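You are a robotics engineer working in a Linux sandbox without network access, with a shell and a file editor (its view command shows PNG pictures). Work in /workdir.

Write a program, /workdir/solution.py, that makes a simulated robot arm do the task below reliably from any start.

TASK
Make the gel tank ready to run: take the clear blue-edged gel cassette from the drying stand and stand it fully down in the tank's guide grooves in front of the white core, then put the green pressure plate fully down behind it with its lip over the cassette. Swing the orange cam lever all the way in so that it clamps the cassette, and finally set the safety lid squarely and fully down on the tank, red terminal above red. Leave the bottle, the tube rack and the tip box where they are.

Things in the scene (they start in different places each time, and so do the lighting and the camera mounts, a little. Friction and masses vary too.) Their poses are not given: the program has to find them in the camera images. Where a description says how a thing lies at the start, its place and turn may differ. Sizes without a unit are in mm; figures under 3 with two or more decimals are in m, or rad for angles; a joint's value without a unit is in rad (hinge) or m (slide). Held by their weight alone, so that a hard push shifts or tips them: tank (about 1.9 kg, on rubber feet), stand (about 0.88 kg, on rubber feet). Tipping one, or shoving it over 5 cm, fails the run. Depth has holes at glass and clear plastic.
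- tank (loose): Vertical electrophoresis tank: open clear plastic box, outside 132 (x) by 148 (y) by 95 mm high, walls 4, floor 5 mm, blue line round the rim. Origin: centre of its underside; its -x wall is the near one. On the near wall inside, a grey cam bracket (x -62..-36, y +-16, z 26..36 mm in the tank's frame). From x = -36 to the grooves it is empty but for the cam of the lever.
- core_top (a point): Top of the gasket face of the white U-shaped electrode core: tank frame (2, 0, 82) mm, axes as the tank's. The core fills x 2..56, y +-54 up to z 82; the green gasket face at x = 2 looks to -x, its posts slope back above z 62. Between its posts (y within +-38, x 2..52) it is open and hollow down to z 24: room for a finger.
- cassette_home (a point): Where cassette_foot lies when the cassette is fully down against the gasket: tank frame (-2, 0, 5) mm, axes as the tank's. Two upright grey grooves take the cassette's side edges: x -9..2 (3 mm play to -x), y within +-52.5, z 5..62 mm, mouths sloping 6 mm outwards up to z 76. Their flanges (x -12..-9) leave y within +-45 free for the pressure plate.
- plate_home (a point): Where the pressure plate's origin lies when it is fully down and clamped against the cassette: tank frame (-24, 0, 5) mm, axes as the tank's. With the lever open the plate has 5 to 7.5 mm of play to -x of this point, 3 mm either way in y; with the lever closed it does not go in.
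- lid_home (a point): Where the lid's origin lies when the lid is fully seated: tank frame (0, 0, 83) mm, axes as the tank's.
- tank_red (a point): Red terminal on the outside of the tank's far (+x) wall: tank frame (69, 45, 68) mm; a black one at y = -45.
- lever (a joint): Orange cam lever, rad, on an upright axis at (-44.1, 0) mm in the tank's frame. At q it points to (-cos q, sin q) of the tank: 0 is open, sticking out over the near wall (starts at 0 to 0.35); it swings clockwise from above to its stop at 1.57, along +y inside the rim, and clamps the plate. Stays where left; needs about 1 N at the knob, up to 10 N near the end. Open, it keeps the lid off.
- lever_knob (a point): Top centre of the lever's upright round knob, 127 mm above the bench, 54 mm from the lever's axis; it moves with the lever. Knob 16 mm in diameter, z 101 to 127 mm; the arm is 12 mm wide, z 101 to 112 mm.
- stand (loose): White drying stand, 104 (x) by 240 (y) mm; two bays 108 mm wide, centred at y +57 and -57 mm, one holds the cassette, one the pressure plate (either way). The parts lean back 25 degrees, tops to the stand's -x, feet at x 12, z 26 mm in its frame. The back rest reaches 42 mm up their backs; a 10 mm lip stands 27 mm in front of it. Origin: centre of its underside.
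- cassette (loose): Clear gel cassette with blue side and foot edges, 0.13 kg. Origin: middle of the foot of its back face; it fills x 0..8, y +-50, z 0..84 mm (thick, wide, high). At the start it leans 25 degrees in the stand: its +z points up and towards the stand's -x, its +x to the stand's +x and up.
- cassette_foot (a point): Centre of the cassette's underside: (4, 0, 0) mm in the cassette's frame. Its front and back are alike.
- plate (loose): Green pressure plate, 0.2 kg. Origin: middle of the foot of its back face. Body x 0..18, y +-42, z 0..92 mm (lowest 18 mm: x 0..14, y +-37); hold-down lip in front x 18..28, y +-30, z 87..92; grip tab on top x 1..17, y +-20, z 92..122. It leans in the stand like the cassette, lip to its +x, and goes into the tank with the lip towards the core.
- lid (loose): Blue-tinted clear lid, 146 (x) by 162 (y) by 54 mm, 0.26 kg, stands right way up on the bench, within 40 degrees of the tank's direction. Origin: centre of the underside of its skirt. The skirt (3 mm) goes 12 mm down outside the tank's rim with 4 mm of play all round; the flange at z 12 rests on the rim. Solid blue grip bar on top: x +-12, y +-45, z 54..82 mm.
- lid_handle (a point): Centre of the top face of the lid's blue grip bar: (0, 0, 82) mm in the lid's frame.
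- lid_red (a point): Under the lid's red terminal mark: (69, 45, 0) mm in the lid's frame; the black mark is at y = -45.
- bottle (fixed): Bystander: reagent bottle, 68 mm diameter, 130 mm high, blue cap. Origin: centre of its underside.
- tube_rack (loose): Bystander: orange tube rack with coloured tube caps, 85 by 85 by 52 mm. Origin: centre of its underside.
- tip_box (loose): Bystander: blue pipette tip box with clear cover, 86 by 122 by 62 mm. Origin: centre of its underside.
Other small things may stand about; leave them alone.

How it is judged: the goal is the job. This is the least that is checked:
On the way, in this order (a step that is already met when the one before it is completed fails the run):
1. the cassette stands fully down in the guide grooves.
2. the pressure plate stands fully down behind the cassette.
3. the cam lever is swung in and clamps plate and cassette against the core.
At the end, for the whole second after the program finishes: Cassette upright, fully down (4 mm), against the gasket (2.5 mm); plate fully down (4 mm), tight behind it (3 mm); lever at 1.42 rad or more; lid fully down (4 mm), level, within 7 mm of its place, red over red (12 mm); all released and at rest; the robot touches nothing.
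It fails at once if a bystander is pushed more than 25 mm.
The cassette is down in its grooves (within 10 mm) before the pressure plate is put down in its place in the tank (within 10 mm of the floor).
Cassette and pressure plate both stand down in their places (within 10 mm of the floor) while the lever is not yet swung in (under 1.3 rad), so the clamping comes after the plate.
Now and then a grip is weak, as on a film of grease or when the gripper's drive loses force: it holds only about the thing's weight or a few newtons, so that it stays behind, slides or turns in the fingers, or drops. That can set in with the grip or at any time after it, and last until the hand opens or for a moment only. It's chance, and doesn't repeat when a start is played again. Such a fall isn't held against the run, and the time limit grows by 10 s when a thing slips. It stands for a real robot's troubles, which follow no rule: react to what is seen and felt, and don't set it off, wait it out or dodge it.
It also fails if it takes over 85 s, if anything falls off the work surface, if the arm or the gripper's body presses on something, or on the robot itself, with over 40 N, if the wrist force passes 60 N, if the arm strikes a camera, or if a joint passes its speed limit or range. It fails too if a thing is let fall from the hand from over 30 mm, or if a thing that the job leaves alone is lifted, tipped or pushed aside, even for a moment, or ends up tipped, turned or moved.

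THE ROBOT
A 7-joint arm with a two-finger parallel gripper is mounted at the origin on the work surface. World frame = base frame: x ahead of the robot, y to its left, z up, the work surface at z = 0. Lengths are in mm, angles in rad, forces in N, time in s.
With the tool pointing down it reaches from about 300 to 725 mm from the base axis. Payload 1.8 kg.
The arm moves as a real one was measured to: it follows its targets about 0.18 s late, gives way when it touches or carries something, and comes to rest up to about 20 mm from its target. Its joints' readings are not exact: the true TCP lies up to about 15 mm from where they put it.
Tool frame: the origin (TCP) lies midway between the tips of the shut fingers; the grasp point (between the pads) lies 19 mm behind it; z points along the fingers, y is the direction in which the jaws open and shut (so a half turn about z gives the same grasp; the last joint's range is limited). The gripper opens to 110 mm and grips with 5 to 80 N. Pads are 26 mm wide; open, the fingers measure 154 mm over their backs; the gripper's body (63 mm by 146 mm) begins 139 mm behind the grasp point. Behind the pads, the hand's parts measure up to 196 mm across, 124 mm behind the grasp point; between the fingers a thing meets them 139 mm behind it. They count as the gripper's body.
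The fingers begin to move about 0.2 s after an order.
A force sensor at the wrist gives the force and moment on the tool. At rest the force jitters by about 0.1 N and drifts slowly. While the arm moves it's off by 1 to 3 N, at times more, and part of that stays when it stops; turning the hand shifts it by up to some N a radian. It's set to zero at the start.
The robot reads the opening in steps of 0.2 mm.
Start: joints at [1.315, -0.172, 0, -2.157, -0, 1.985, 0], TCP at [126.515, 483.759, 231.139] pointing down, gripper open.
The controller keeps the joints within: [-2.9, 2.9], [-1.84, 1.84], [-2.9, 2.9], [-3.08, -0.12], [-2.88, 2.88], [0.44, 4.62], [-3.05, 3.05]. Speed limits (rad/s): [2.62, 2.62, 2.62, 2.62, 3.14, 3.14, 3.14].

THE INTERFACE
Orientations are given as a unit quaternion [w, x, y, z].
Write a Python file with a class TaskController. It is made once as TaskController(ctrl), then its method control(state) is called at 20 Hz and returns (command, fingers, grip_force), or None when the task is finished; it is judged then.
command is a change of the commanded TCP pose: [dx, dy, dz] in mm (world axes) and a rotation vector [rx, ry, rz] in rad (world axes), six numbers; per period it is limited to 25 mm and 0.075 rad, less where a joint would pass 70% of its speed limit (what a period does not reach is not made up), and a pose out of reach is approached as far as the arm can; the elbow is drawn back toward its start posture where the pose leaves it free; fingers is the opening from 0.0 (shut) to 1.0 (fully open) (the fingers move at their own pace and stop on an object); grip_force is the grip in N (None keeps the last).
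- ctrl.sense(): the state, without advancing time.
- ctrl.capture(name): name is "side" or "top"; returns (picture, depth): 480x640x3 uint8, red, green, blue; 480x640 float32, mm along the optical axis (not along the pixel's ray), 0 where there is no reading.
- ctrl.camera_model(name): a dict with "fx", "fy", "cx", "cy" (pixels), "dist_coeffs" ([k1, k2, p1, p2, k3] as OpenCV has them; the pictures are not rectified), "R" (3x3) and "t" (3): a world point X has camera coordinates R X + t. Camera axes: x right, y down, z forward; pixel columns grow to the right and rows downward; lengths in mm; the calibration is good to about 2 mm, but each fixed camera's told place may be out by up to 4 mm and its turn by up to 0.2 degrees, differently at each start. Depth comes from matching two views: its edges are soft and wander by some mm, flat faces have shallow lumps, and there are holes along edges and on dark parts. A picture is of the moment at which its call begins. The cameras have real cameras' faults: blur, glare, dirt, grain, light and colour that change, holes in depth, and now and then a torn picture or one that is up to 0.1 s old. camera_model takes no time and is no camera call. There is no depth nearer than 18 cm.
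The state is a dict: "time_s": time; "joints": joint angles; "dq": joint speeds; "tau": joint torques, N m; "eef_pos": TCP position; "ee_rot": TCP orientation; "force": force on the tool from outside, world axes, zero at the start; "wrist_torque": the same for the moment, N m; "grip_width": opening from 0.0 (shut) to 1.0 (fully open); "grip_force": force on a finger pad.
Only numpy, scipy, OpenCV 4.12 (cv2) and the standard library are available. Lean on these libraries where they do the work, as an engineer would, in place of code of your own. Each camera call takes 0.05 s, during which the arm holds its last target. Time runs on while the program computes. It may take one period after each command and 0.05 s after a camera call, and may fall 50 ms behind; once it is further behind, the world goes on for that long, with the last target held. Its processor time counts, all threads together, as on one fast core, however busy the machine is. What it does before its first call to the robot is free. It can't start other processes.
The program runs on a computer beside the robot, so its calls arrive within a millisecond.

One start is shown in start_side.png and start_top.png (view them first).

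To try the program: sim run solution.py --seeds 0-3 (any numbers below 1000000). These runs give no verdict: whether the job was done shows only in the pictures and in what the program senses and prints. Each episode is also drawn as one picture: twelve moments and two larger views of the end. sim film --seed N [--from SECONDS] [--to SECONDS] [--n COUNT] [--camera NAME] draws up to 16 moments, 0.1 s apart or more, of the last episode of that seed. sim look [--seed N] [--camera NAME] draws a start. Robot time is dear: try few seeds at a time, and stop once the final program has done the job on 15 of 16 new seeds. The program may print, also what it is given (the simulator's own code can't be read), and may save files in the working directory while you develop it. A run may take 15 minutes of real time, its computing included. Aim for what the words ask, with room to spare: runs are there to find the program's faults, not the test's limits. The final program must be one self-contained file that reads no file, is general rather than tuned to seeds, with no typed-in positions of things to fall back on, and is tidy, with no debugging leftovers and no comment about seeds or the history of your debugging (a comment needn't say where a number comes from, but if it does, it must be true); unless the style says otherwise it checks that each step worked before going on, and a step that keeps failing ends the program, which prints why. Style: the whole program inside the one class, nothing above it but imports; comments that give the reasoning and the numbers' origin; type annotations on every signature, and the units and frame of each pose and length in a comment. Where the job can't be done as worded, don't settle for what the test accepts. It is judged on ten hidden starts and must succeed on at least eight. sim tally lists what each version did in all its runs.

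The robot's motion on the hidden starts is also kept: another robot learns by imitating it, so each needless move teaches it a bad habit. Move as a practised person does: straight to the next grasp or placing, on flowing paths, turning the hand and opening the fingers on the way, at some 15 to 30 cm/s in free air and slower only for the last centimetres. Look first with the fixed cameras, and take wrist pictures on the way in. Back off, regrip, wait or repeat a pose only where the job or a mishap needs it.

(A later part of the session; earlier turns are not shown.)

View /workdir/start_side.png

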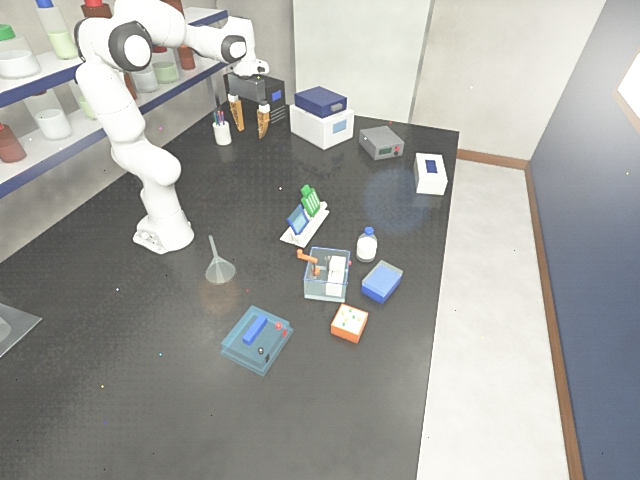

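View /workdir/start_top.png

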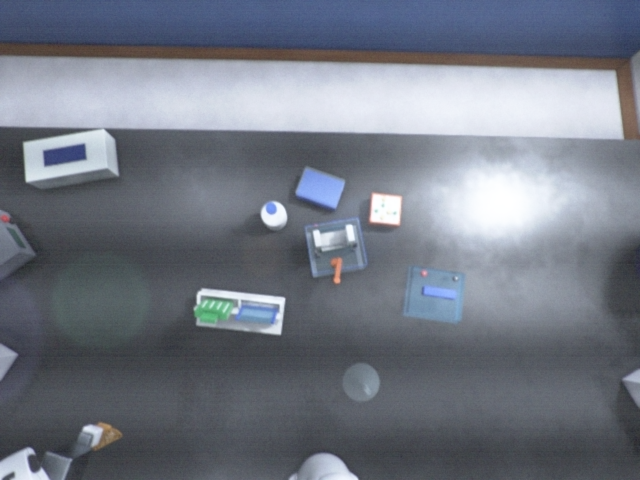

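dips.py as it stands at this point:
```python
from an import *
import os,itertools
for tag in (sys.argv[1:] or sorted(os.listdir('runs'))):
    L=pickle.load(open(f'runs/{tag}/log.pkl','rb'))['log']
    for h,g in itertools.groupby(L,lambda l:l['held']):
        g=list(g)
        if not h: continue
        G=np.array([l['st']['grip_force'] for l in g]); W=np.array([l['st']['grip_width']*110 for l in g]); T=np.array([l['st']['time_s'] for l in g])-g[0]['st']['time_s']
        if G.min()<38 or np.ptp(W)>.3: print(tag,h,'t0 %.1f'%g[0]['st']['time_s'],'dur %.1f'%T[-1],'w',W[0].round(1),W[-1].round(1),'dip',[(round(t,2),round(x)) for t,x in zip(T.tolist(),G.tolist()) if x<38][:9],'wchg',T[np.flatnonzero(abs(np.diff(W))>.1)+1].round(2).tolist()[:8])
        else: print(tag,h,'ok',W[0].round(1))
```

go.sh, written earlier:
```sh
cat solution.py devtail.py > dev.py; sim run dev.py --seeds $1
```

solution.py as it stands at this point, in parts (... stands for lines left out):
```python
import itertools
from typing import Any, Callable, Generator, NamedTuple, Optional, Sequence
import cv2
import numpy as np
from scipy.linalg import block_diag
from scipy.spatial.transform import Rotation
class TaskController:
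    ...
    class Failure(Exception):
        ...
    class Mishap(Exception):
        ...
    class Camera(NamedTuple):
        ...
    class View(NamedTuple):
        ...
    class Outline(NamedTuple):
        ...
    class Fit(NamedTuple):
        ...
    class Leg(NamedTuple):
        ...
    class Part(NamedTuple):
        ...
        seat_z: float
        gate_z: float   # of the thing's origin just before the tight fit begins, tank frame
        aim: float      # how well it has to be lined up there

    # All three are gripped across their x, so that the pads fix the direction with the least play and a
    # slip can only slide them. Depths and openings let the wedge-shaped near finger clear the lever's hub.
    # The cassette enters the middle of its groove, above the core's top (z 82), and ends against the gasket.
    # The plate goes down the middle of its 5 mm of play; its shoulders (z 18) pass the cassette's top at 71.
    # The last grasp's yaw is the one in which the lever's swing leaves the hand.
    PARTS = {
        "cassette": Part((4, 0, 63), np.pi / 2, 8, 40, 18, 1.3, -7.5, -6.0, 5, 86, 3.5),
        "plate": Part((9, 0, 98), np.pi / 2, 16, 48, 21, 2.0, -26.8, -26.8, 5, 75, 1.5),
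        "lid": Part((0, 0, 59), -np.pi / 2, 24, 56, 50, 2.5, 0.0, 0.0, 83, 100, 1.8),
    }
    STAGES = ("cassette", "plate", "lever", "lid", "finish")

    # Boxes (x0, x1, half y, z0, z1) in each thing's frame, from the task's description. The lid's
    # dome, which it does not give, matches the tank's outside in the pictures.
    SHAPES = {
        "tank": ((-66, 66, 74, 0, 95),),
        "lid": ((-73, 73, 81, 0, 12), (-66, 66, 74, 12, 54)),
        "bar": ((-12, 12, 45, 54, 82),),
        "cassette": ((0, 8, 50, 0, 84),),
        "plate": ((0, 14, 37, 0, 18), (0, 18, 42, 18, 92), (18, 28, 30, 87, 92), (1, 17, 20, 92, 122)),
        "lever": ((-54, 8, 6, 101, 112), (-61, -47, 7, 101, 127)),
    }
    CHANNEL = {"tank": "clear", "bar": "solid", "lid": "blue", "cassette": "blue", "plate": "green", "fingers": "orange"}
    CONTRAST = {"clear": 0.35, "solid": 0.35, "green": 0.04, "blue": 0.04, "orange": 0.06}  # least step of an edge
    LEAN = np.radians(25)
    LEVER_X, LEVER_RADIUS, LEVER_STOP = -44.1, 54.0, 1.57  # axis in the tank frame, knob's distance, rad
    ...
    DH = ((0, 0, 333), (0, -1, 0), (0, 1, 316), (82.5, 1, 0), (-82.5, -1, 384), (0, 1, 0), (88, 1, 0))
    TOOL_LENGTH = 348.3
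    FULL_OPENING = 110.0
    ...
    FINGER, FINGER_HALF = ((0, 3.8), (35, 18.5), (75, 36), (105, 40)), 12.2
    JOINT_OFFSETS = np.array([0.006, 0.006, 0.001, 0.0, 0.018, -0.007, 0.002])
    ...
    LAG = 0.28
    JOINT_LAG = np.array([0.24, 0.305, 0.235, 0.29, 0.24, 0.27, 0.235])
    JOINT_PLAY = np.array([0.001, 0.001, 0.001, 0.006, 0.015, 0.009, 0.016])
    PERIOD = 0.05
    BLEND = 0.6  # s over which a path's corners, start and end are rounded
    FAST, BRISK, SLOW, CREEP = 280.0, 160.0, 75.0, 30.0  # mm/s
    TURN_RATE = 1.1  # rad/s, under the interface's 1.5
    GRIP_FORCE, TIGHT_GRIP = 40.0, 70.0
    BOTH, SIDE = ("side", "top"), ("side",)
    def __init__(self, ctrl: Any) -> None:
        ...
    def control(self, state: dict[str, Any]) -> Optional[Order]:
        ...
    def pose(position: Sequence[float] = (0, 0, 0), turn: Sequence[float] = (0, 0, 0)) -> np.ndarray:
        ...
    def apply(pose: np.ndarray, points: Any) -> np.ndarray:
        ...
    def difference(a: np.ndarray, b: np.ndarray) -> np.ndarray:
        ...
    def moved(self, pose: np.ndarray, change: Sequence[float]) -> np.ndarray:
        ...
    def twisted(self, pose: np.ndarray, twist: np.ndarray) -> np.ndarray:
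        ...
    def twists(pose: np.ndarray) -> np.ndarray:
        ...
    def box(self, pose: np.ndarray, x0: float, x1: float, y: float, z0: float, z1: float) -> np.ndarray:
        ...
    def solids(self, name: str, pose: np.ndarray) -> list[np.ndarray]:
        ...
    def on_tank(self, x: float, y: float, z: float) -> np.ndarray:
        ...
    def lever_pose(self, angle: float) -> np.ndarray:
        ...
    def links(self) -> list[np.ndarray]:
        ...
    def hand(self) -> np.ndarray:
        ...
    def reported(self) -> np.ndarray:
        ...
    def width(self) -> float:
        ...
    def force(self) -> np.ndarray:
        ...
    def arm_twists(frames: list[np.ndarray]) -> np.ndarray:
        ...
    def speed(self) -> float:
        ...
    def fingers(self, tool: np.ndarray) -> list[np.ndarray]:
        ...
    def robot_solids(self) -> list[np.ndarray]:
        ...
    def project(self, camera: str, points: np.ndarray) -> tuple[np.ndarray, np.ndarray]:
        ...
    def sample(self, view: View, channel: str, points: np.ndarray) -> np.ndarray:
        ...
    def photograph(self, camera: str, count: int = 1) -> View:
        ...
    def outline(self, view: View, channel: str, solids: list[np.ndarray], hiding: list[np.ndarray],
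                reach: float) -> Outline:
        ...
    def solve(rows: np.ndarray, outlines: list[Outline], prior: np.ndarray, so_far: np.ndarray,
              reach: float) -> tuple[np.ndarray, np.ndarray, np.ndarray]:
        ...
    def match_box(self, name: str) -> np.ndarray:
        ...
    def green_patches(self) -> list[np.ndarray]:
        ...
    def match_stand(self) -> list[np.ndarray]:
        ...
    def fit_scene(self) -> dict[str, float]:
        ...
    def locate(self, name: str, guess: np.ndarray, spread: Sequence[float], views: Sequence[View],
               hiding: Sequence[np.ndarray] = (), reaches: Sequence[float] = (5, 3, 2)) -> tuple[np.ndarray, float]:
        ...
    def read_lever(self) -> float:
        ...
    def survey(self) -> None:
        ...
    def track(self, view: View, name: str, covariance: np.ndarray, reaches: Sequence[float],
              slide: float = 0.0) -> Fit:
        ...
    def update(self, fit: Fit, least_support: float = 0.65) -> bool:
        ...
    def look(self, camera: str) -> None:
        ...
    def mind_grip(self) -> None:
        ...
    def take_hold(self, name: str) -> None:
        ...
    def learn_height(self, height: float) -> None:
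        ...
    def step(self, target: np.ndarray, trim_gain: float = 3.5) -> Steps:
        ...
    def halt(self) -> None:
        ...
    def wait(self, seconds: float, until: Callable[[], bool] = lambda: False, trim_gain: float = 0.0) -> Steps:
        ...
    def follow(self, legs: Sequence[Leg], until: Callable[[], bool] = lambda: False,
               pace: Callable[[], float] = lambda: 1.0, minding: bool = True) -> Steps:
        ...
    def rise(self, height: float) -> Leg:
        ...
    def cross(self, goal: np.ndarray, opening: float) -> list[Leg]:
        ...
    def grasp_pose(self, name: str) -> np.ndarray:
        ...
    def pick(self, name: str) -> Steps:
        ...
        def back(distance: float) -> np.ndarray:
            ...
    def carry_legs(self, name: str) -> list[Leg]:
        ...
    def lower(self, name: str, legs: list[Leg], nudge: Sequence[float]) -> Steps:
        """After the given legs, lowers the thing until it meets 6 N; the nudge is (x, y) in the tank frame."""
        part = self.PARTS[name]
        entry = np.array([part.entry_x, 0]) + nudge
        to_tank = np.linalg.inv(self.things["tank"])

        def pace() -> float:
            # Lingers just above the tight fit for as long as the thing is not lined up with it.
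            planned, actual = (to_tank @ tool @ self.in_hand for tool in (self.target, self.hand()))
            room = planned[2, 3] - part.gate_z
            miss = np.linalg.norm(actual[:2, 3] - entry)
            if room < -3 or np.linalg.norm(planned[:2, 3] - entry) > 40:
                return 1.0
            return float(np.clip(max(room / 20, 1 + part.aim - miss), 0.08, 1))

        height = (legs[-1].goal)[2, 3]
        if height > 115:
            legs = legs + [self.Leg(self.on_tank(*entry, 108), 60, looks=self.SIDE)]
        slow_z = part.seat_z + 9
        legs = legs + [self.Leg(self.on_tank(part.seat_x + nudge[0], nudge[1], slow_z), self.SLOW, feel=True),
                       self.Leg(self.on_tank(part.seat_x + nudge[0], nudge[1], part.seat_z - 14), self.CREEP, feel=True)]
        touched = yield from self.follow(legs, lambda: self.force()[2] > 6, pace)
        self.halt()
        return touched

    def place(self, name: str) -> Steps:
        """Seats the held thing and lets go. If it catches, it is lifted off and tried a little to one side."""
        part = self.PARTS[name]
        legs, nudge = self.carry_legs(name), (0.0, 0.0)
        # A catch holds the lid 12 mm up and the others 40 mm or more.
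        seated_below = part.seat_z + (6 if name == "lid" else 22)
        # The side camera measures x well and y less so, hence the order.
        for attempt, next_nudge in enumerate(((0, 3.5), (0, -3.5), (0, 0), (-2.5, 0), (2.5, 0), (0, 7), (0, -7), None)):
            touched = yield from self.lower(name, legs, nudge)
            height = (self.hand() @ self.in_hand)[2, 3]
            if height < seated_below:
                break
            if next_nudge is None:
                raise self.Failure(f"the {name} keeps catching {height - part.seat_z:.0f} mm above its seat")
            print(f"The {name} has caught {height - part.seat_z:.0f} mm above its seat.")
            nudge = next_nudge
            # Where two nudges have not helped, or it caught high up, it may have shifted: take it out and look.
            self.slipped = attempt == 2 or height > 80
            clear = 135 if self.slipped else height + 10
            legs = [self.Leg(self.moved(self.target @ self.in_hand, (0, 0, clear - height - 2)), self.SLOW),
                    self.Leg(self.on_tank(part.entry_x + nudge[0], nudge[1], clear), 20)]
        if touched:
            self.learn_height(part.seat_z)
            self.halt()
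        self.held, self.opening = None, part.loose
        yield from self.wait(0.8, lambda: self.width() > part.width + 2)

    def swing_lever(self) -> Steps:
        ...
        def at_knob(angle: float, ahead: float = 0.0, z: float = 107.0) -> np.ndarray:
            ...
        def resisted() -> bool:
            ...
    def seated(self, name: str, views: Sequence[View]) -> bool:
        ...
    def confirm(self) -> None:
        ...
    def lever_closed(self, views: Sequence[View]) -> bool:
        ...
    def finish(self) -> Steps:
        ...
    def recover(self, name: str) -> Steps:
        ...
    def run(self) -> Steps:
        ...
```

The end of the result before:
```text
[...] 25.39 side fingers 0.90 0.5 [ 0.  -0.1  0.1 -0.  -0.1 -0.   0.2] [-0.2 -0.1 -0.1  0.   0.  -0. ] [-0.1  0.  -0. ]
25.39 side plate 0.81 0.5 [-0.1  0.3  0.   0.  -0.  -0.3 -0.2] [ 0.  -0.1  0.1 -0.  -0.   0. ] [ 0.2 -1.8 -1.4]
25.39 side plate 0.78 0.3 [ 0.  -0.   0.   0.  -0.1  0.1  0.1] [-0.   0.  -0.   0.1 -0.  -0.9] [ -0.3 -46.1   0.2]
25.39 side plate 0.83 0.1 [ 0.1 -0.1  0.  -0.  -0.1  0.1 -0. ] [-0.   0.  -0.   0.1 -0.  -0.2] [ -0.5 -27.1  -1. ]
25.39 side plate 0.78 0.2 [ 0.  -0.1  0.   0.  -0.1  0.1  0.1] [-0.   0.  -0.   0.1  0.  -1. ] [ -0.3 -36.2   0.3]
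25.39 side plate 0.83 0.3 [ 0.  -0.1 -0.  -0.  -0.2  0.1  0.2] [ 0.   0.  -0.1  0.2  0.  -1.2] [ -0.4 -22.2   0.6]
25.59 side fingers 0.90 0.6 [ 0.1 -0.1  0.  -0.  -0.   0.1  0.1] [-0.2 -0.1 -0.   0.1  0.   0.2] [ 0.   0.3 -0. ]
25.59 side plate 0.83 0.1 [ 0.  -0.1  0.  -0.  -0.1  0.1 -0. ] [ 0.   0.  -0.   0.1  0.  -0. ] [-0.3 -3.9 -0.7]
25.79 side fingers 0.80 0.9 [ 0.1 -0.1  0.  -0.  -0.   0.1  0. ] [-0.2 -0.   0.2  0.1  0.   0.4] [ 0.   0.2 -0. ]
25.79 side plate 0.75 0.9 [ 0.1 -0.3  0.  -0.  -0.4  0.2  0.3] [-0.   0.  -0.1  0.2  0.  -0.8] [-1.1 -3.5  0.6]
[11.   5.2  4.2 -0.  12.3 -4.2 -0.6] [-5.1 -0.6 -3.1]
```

```bash
cd /workdir && python3 an.py 292120 log 20.8 21.6 1; echo; python3 an.py 292120 log 26.6 27.2 1; echo;  python3 an.py 292120 log 9 12.5 2; python3 an.py 292120 im 19 27 1; sim film --seed 7 --from 20 --to 23 --n 8
```

View /workdir/a.png

```text
20.84 pla [-27.3  -0.3  71.1] err [-0.3 -0.  -0.3] [-0.   0.   0.1] trim [ 5.6 -2.9  5.5] F [ 0.2 -0.3  0.8] w 13.7 g 39.9 cpu 1
20.89 pla [-27.5  -0.   67.7] err [-0.5  0.2 -0.3] [0.  0.  0.1] trim [ 5.7 -3.   5.6] F [-0.6 -0.   0.2] w 13.7 g 39.9 cpu 0
20.94 pla [-27.6   0.1  64.2] err [-0.6  0.3 -0.2] [0.  0.1 0.1] trim [ 5.8 -3.1  5.6] F [-0.1 -1.   0.2] w 13.7 g 39.9 cpu 2
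20.99 pla [-27.6  -0.1  60.6] err [-0.6  0.2 -0.1] [0.  0.1 0.1] trim [ 5.9 -3.1  5.6] F [-0.1 -0.6  0.1] w 13.7 g 39.9 cpu 1
21.04 pla [-27.3  -0.3  57. ] err [-0.3 -0.1 -0. ] [0.  0.1 0.1] trim [ 6.  -3.1  5.6] F [ 0.2 -1.  -0.2] w 13.7 g 39.9 cpu 0
21.09 pla [-25.1  -0.6  55.3] err [0. 0. 0.] [0. 0. 0.] trim [ 5.7 -3.1  5.9] F [-0.8 -0.7  7.8] w 13.7 g 40.2 cpu 3
21.14 pla [-23.9  -0.8  54.8] err [ 1.  -0.2 -0.5] [-0.  -0.2 -0. ] trim [ 5.5 -3.1  6. ] F [ 0.1 -0.3  0.3] w 13.7 g 40.0 cpu 1
21.19 pla [-23.8  -0.9  52.6] err [ 1.  -0.2 -2.7] [ 0.  -0.2 -0.1] trim [ 5.4 -3.   6.5] F [ 0.2 -0.4 -1.6] w 13.7 g 40.0 cpu 0
21.24 pla [-24.8  -1.1  51.2] err [ 0.2 -0.4 -4.1] [-0.1 -0.  -0. ] trim [ 5.3 -2.9  7.2] F [ 0.1 -0.3 -2. ] w 13.7 g 40.0 cpu 0
21.29 pla [-24.5  -1.1  51.5] err [ 0.5 -0.3 -3.8] [-0.1 -0.1 -0. ] trim [ 5.3 -2.9  7.8] F [-0.5 -0.3 -1.4] w 13.7 g 40.0 cpu 0
21.34 pla [-23.2  -0.7  52.8] err [ 1.5  0.1 -2.5] [-0.1 -0.2 -0. ] trim [ 5.  -2.8  8.3] F [-0.3  0.  -0.7] w 13.7 g 40.0 cpu 1
21.39 pla [-21.8  -0.4  54.5] err [ 2.6  0.3 -0.7] [-0.1 -0.4 -0. ] trim [ 4.5 -2.8  8.4] F [ 0.3  0.1 -0.4] w 13.7 g 40.0 cpu 0
21.44 pla [-21.1  -0.5  56.2] err [3.2 0.3 0.9] [-0.1 -0.5 -0. ] trim [ 4.  -2.8  8.2] F [-0.1 -0.3 -0. ] w 13.7 g 40.0 cpu 0
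21.49 pla [-21.5  -1.   57.4] err [ 2.9 -0.   1.8] [-0.2 -0.4 -0. ] trim [ 3.5 -2.7  7.9] F [-0.3 -0.4  0.3] w 13.7 g 40.0 cpu 0
21.54 pla [-22.1  -1.5  58.2] err [ 2.4 -0.5  2. ] [-0.2 -0.4 -0. ] trim [ 3.1 -2.6  7.6] F [ 0.1 -0.1 -0.3] w 13.7 g 40.0 cpu 2
21.59 pla [-22.6  -2.   58.8] err [ 1.9 -0.9  1.6] [-0.3 -0.3 -0. ] trim [ 2.8 -2.4  7.3] F [-0.2 -0.4 -0.5] w 13.7 g 40.0 cpu 3

26.64 pla [-27.6  -0.8  66.6] err [-0.6 -0.4 -0.5] [-0.1  0.1 -0. ] trim [4.1 1.9 6. ] F [ 0.3 -0.4  0.6] w 13.7 g 40.0 cpu 1
26.69 pla [-27.5  -0.8  63. ] err [-0.6 -0.3 -0.4] [-0.1  0.1 -0. ] trim [4.2 1.9 6.1] F [-0.   0.2 -0. ] w 13.7 g 40.0 cpu 0
26.74 pla [-27.3  -0.7  59.3] err [-0.4 -0.3 -0.3] [-0.1  0.  -0. ] trim [4.3 2.  6.1] F [-0.1  0.1 -0.2] w 13.7 g 40.0 cpu 2
26.79 pla [-26.8  -0.7  55.7] err [0. 0. 0.] [0. 0. 0.] trim [3.1 1.1 5.5] F [-1.4 -1.4 12.7] w 13.7 g 40.0 cpu 1
26.84 pla [-24.9  -0.4  55.2] err [ 1.5  0.1 -0.5] [ 0.1 -0.2 -0. ] trim [2.8 1.1 5.6] F [ 1.7  0.6 -0.9] w 13.7 g 40.0 cpu 1
26.89 pla [-24.4  -0.5  53.8] err [ 1.8 -0.  -1.9] [ 0.1 -0.3 -0. ] trim [2.5 1.1 5.9] F [ 0.9 -0.1 -2. ] w 13.7 g 40.0 cpu 0
26.94 pla [-25.5  -0.9  53. ] err [ 1.  -0.3 -2.7] [ 0.1 -0.1 -0. ] trim [2.4 1.2 6.4] F [-0.1  0.  -3. ] w 13.7 g 40.0 cpu 0
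26.99 pla [-25.8  -0.9  53.2] err [ 0.7 -0.3 -2.4] [ 0.  -0.1  0. ] trim [2.2 1.3 6.9] F [-0.3 -0.  -1.7] w 13.7 g 40.0 cpu 2
27.04 pla [-25.4  -0.5  53.9] err [ 1.   0.  -1.7] [ 0.1 -0.2  0. ] trim [2.1 1.3 7.2] F [-0.2 -0.  -1.6] w 13.7 g 40.0 cpu 1
27.09 pla [-24.9  -0.1  54.9] err [ 1.4  0.5 -0.8] [ 0.1 -0.3  0.1] trim [1.8 1.3 7.3] F [ 0.2 -0.1 -0.8] w 13.7 g 40.0 cpu 2
27.14 pla [-24.6   0.2  55.8] err [1.6 0.7 0. ] [ 0.1 -0.3  0.1] trim [1.5 1.2 7.3] F [ 0.1 -0.1 -0.5] w 13.7 g 40.0 cpu 1
27.19 pla [-24.8   0.1  56.7] err [1.4 0.7 0.6] [ 0.1 -0.3  0.1] trim [1.3 1.1 7.2] F [-0.1 -0.  -1. ] w 13.7 g 40.0 cpu 0

9.04 cas [ -9.2 -20.4 139.7] err [ 0.2 -0.7 -2.2] [ 0.2 -0.3  0. ] trim [ 6.3 -6.   3.5] F [0.2 0.9 0.4] w 5.7 g 40.0 cpu 0
9.19 cas [ -6.7  -1.8 133.5] err [ 1.8  1.  -2.7] [ 0.3 -0.5  0.1] trim [ 5.5 -6.2  4.8] F [ 0.7  0.9 -0.1] w 5.7 g 40.0 cpu 19
9.29 cas [ -7.1   0.3 128.1] err [ 1.3  0.4 -2.7] [ 0.2 -0.1  0.2] trim [ 5.  -6.3  5.8] F [ 0.2 -0.5 -0.4] w 5.7 g 40.0 cpu 0
9.44 cas [ -8.9  -1.9 121.2] err [-0.3 -2.  -0.7] [ 0.   0.5 -0. ] trim [ 5.1 -5.6  6.4] F [-0.4 -1.4 -0. ] w 5.7 g 40.0 cpu 2
9.54 cas [ -8.8  -2.9 117.2] err [-0.2 -2.9  1.4] [-0.1  0.6 -0.1] trim [ 5.4 -4.6  6.1] F [-0.2 -0.9  0.6] w 5.7 g 40.0 cpu 0
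9.64 cas [ -6.8  -1.7 110.8] err [ 1.3 -1.7  1.6] [-0.   0.3 -0.1] trim [ 5.1 -3.9  5.5] F [-0.2 -0.4  1. ] w 5.7 g 40.0 cpu 2
9.74 cas [ -7.6  -0.4 102. ] err [ 0.4 -0.3 -0.3] [-0.   0.3  0. ] trim [ 4.9 -3.6  5.5] F [-0.3 -0.8 -0.1] w 5.7 g 40.0 cpu 0
9.84 cas [-8.8 -0.2 93.4] err [-0.8  0.1 -1.6] [-0.   0.5  0.1] trim [ 5.1 -3.7  6. ] F [-0.5 -0.5 -0.1] w 5.7 g 40.0 cpu 1
9.94 cas [-7.6 -0.4 86.3] err [ 0.  -0.  -1.2] [-0.   0.3  0. ] trim [ 5.2 -3.7  6.5] F [-0.1 -1.3  0.3] w 5.7 g 40.0 cpu 1
10.04 cas [-6.9 -0.8 79.6] err [ 0.4 -0.5 -0.3] [-0.   0.1  0. ] trim [ 5.1 -3.5  6.7] F [-0.4 -0.7 -0. ] w 5.7 g 40.0 cpu 2
10.14 cas [-7.4 -0.8 72.6] err [-0.2 -0.5  0.1] [-0.   0.1  0. ] trim [ 5.1 -3.4  6.6] F [-0.5 -0.9  0. ] w 5.7 g 40.0 cpu 0
10.24 cas [-7.3 -0.3 65.1] err [-0.3 -0.   0.2] [0.  0.1 0. ] trim [ 5.2 -3.3  6.6] F [-0.4 -0.5  0.2] w 5.7 g 40.0 cpu 1
10.34 cas [-6.4 -0.1 57.8] err [0.3 0.2 0.3] [ 0.  -0.1  0.1] trim [ 5.1 -3.4  6.5] F [-0.8 -0.8 -0.2] w 5.7 g 40.0 cpu 2
10.44 cas [-6.6 -0.3 50.2] err [0.1 0.  0.2] [0. 0. 0.] trim [ 5.1 -3.4  6.4] F [ 0.  -1.1  0.3] w 5.7 g 40.0 cpu 0
10.54 cas [-6.5 -0.4 42.6] err [ 0.1 -0.1  0.1] [ 0.  0. -0.] trim [ 5.1 -3.4  6.3] F [-0.5 -1.4  1.2] w 5.7 g 40.0 cpu 0
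10.64 cas [-6.5 -0.5 34.9] err [-0.1 -0.2 -0. ] [0. 0. 0.] trim [ 5.1 -3.3  6.3] F [-0.9 -0.9  1.1] w 5.7 g 40.0 cpu 2
10.74 cas [-6.4 -0.3 27.8] err [-0.1 -0.   0.3] [-0.  0.  0.] trim [ 5.1 -3.3  6.3] F [-0.8 -0.7  0.2] w 5.7 g 40.0 cpu 0
10.84 cas [-6.1 -0.1 21.6] err [0.1 0.2 0.9] [ 0. -0.  0.] trim [ 5.1 -3.3  6. ] F [-0.9 -0.8  0.5] w 5.7 g 40.0 cpu 1
10.94 cas [-5.7 -0.  16.6] err [0.4 0.2 1.6] [ 0. -0. -0.] trim [ 5.  -3.4  5.5] F [-0.1 -1.  -0.2] w 5.7 g 40.0 cpu 0
11.04 cas [-5.6 -0.2 12.5] err [0.4 0.1 1.8] [-0. -0. -0.] trim [ 4.8 -3.4  4.9] F [-0.5 -0.3 -0.1] w 5.7 g 40.0 cpu 0
11.14 cas [-5.6 -0.3  9.1] err [ 0.4 -0.1  1.7] [-0.  -0.1 -0. ] trim [ 4.7 -3.4  4.3] F [-0.4 -0.7 -0.6] w 5.7 g 40.0 cpu 0
11.24 cas [-5.6 -0.4  6. ] err [ 0.3 -0.1  1.6] [-0.1 -0.1 -0. ] trim [ 4.6 -3.3  3.7] F [-0.9 -0.7  2.2] w 5.7 g 40.0 cpu 2
11.34 cas [-5.4  0.1  5.3] err [0.5 0.3 4. ] [-0.1 -0.1  0. ] trim [ 4.4 -3.4  2.6] F [-1.2 -1.2  4.9] w 5.7 g 40.0 cpu 1
11.44 - [-1.6 -0.6 67. ] err [0. 0. 0.] [0. 0. 0.] trim [ 5.1 -3.3  6. ] F [-3.  -1.2  9.3] w 5.7 g 40.0 cpu 2
11.54 - [-1.5 -0.6 67.1] err [0.1 0.  0.1] [-0. -0.  0.] trim [ 5.1 -3.3  6. ] F [-2.9 -1.1  8. ] w 5.7 g 40.0 cpu 1
11.64 - [-1.5 -0.5 67.2] err [0.1 0.1 0.3] [-0.1 -0.1  0. ] trim [ 5.1 -3.3  6. ] F [-1.6 -1.1  2.8] w 5.7 g 40.0 cpu 2
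11.74 - [-1.4 -0.7 67.2] err [ 0.2 -0.   0.2] [-0.1 -0.1  0.1] trim [ 5.  -3.3  5.9] F [-0.3 -0.9  0.8] w 16.2 g 0.0 cpu 0
11.84 - [-1.2 -1.2 67.1] err [ 0.3 -0.6  0.2] [-0.2 -0.1  0. ] trim [ 5.  -3.2  5.9] F [-0.1 -0.6  0.6] w 17.7 g 0.0 cpu 1
11.94 - [-1.1 -1.6 67.1] err [ 0.5 -1.   0.2] [-0.2 -0.1 -0. ] trim [ 4.8 -2.8  5.8] F [ 0.  -0.4  0.5] w 17.9 g 0.0 cpu 1
12.04 - [-0.9 -1.6 67.5] err [ 0.7 -1.   0.3] [-0.2 -0.1 -0. ] trim [ 4.7 -2.5  5.7] F [-0.2 -0.1 -0.3] w 17.9 g 0.0 cpu 2
12.14 - [ 0.8 -1.  70.6] err [ 2.4 -0.4  1.2] [-0.2 -0.5  0. ] trim [ 4.1 -2.2  5.4] F [-0.5  0.1 -0.3] w 17.9 g 0.0 cpu 0
12.24 - [ 3.3 -0.4 78.5] err [4.8 0.1 2.7] [-0.1 -0.8  0. ] trim [ 2.6 -2.   4.6] F [ 0.2  0.4 -0.1] w 17.9 g 0.0 cpu 1
12.34 - [ 3.2 -0.9 91.3] err [ 4.7 -0.5  4. ] [-0.2 -0.7 -0. ] trim [ 0.9 -1.6  3.3] F [-0.2 -0.1  0.1] w 17.9 g 0.0 cpu 0
12.44 - [  2.7  -0.6 107.3] err [ 4.2 -0.4  5.1] [-0.2 -0.7 -0.2] trim [-0.5 -1.3  1.6] F [-0.6 -0.6  0. ] w 17.9 g 0.0 cpu 0
picture: /workdir/pics/part_0_7.png
```

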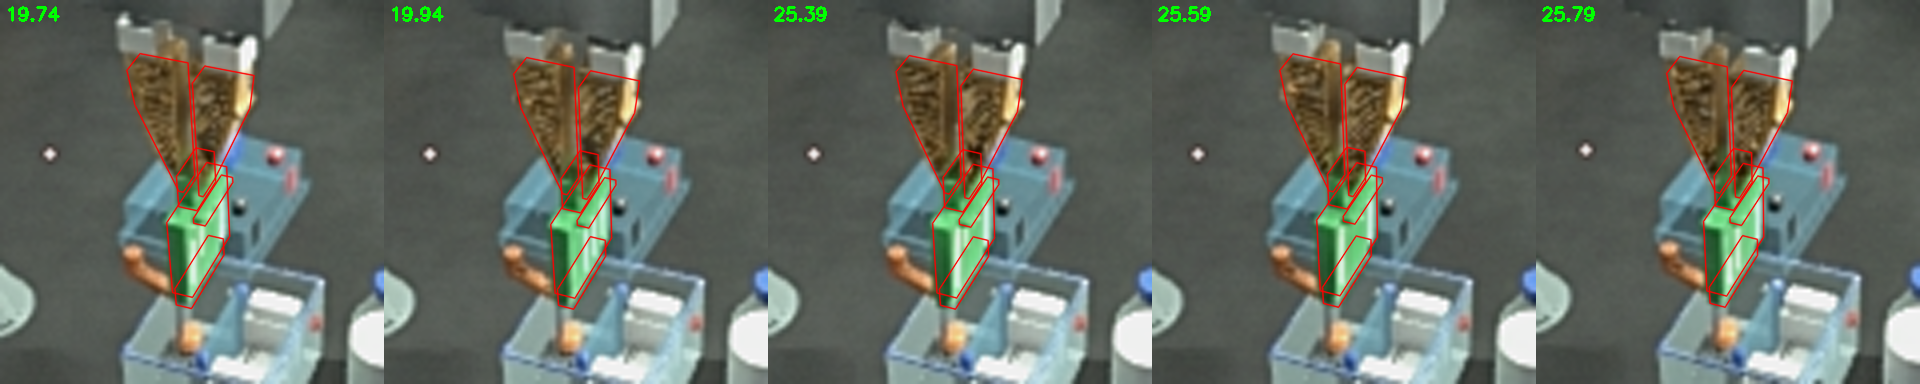

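```bash
cd /workdir && cp solution.py v7.py && python3 - <<'E'
s=open('solution.py').read()
def rep(a,b):
    global s
    assert s.count(a)==1,a
    s=s.replace(a,b)
rep("""    # The plate goes down the middle of its 5 mm of play; its shoulders (z 18) pass the cassette's top at 71.
""","""    # The plate's shoulders (z 18) pass the cassette's top at 71, well back from it, and it ends close to it.
""")
rep("2.0, -26.8, -26.8, 5, 75, 1.5)","2.0, -28.5, -24.5, 5, 75, 2.0)")
rep("""        height = (legs[-1].goal)[2, 3]
        if height > 115:
            legs = legs + [self.Leg(self.on_tank(*entry, 108), 60, looks=self.SIDE)]
        slow_z = part.seat_z + 9
        legs = legs + [self.Leg(self.on_tank(part.seat_x + nudge[0], nudge[1], slow_z), self.SLOW, feel=True),
                       self.Leg(self.on_tank(part.seat_x + nudge[0], nudge[1], part.seat_z - 14), self.CREEP, feel=True)]
        touched = yield from self.follow(legs, lambda: self.force()[2] > 6, pace)
""","""        down = [self.Leg(self.on_tank(*entry, 108), 60, looks=self.SIDE)] if legs[-1].goal[2, 3] > 115 else []
        if name == "plate":
            # Once its shoulders are past the cassette's top it moves over to the cassette, so that its
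            # foot misses the cam, whose top is felt at z 56. Each gets more room than the 5 mm of play gives.
            down += [self.Leg(self.on_tank(*entry, 72), self.SLOW, feel=True),
                     self.Leg(self.on_tank(*seat, 62), self.CREEP, feel=True)]
        down += [self.Leg(self.on_tank(*seat, part.seat_z + 9), self.SLOW, feel=True),
                 self.Leg(self.on_tank(*seat, part.seat_z - 14), self.CREEP, feel=True)]
        touched = yield from self.follow(legs + down, lambda: self.force()[2] > 6, pace)
""")
rep("entry = np.array([part.entry_x, 0]) + nudge","entry, seat = np.array([(part.entry_x, 0), (part.seat_x, 0)]) + nudge")
a=s.index("        legs, nudge = self.carry_legs(name), (0.0, 0.0)"); b=s.index("        if touched:")
s=s[:a]+'''        # A catch holds the lid 12 mm up and the others 40 mm or more.
        seated_below = part.seat_z + (6 if name == "lid" else 22)
        legs, nudge = self.carry_legs(name), (0.0, 0.0)
        for attempt in itertools.count():
            touched = yield from self.lower(name, legs, nudge)
            height = (self.hand() @ self.in_hand)[2, 3]
            if height < seated_below:
                break
            # Low down, the plate meets the cam behind it; what is met higher up (cassette, core) is in front.
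            away = 2.5 if height < 64 else -2.5
            nudges = ((away, 0), (0, 3.5), (0, -3.5), (-away, 0), (2 * away, 0), (0, 7), (0, -7))
            if attempt == len(nudges):
                raise self.Failure(f"the {name} keeps catching {height - part.seat_z:.0f} mm above its seat")
            print(f"The {name} has caught {height - part.seat_z:.0f} mm above its seat.")
            nudge = nudges[attempt]
            # Where three nudges have not helped, or it caught high up, it may have shifted: take it out and look.
            self.slipped = attempt == 3 or height > 80
            clear = 135 if self.slipped else part.gate_z + 8
            legs = [self.Leg(self.moved(self.target @ self.in_hand, (0, 0, clear - height - 2)), self.SLOW),
                    self.Leg(self.on_tank(part.entry_x + nudge[0], nudge[1], clear), 20)]
'''+s[b:]
open('solution.py','w').write(s)
E
python3 dips.py | grep -v ok; sh go.sh 7,12,13,14 | grep -v -e drawn -e printed
```

```text
455181 lid t0 28.0 dur 0.8 w 21.7 22.6 dip [(0.2, 19), (0.25, 15), (0.3, 15), (0.35, 15), (0.4, 15), (0.45, 15), (0.5, 15), (0.55, 15), (0.6, 15)] wchg [0.2, 0.25]
471324 plate t0 13.4 dur 4.8 w 13.7 13.2 dip [] wchg [0.2]
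501726 plate t0 14.5 dur 0.8 w 13.7 14.7 dip [(0.2, 18), (0.25, 15), (0.3, 14), (0.35, 14), (0.4, 14), (0.45, 14), (0.5, 14), (0.55, 14), (0.6, 14)] wchg [0.2, 0.25]
501726 plate t0 16.7 dur 0.8 w 13.4 15.2 dip [(0.2, 15), (0.25, 10), (0.3, 10), (0.35, 10), (0.4, 10), (0.45, 10), (0.5, 10), (0.55, 10), (0.6, 10)] wchg [0.2, 0.25]
621857 plate t0 13.3 dur 4.8 w 13.7 12.9 dip [(2.75, 22)] wchg [2.7, 2.75, 2.8]
seed 7: ran (40.24 s, 0.19 s of it while the program computed)
  peaks (forces smoothed over 0.04 s; joint_speed as a share of its limit): {'wrist_N': 10.03, 'joint_speed': 0.37}
      11.4 cassette True [ 0.6 -0.   0.1 -0.1 -0.2  0. ] [-3.  -1.2  9. ] [-0.09  0.98  0.05]
    SEATED cassette 0.82 [-0.14  1.11  0.48 -0.01 -0.01  0.  ]
      22.3 plate True [ 1.8 -0.1  0.9 -0.1 -0.3  0. ] [-1.6 -1.   7.9] [ 0.01  0.61 -0.  ]
    SEATED plate 1.0 [-1.89  0.4   0.95 -0.   -0.    0.  ]
      28.1 lever 1.57 [-4.6  5.   0. ]
    LEVER 1.59 TANK 0.93 0.6
    Mishap: the grip on the lid is weak.
      37.6 lid True [ 0.6  0.7  1.   0.1 -0.1 -0.1] [-1.5  0.   6.9] [-0.29  0.61  0.03]
    SEATED lid 0.85 [ 0.06  1.41  1.93 -0.02 -0.   -0.  ]
    The tank is ready to run.
    tag 292120 t=38.8 [11.  6.  3. -1. 15. -4. -2.] [-4.  -0.9 -1.8]
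seed 12: ran (35.13 s, 0.28 s of it while the program computed)
  peaks (forces smoothed over 0.04 s; joint_speed as a share of its limit): {'wrist_N': 8.73, 'joint_speed': 0.38}
      9.9 cassette True [ 0.2  0.9  0.6  0.2 -0.  -0. ] [-1.8 -2.6 13.4] [-0.7   0.5   0.02]
    SEATED cassette 0.88 [ 0.08  1.92 -0.79 -0.02 -0.   -0.  ]
      19.2 plate True [ 0.2 -0.1  0.2 -0.  -0.1 -0. ] [-2.  -2.5 10.5] [-0.73  0.46 -0.01]
    SEATED plate 1.0 [-0.79  0.16  0.41 -0.01 -0.   -0.01]
      25.0 lever 1.57 [-3.3 -2.   0.2]
    LEVER 1.62 TANK 0.87 0.4
      32.4 lid True [ 0.5 -0.6  0.3 -0.  -0.1 -0.1] [-2.1 -0.9  8.3] [-0.35  0.77 -0.  ]
    SEATED lid 0.94 [ 0.2   0.93  1.19 -0.01 -0.02 -0.01]
    The tank is ready to run.
    tag 458459 t=33.7 [  6.   8.   3.   1.  18. -10.  -0.] [-2.5 -2.2 -3.2]
seed 13: ran (35.81 s, 0.21 s of it while the program computed)
  peaks (forces smoothed over 0.04 s; joint_speed as a share of its limit): {'wrist_N': 6.54, 'joint_speed': 0.38}
      10.7 cassette True [ 0.4  0.2 -1.1  0.1 -0.1 -0.1] [-2.1 -0.8  7.1] [ 0.05  0.88 -0.04]
    SEATED cassette 0.69 [ 0.59 -1.06  0.2  -0.   -0.01  0.  ]
      20.2 plate True [ 0.4 -0.6 -1.1 -0.1 -0.1 -0. ] [-1.4 -2.2  8.3] [-0.55  0.44  0.02]
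    SEATED plate 1.0 [ 0.57 -0.12 -0.19  0.    0.    0.  ]
      26.0 lever 1.57 [-3.   1.4  0.4]
    LEVER 1.61 TANK 0.89 0.5
      33.2 lid True [ 0.4  0.2  1.   0.1 -0.1 -0.1] [-1.2  0.6  6. ] [-0.12  0.64  0.01]
    SEATED lid 0.91 [-0.03  0.41  0.46 -0.01  0.01  0.01]
    The tank is ready to run.
    tag 677472 t=34.4 [ 5. 10.  0. -1. 20. -5.  0.] [-1.5  1.8  2. ]
seed 14: ran (32.47 s, 0.22 s of it while the program computed)
  peaks (forces smoothed over 0.04 s; joint_speed as a share of its limit): {'wrist_N': 5.1, 'joint_speed': 0.39}
      8.7 cassette True [ 0.2  0.1 -0.3  0.1 -0.1  0.3] [-1.4  0.5 10.1] [-0.01  0.63 -0.03]
    SEATED cassette 0.63 [ 0.68 -0.73  0.61 -0.   -0.01  0.  ]
      18.1 plate True [ 0.3  1.5 -0.   0.3 -0.1  0. ] [-0.3  1.9  7.3] [ 0.56  0.53 -0.04]
    SEATED plate 0.78 [-1.6  -0.95 -0.71  0.    0.01  0.01]
      23.9 lever 1.57 [-3.4 -1.9  1.9]
    LEVER 1.58 TANK 0.88 0.3
    The lid is slipping; gripping harder.
    Mishap: the lid has slipped out of the fingers.
    SEATED lid 0.88 [ 0.13  0.37  1.78 -0.03 -0.07 -0.02]
    The tank is ready to run.
    tag 627945 t=31.1 [ 8.  8.  3. -4. 18. -7.  4.] [-1.5  0.1  1.5]
4 run
```

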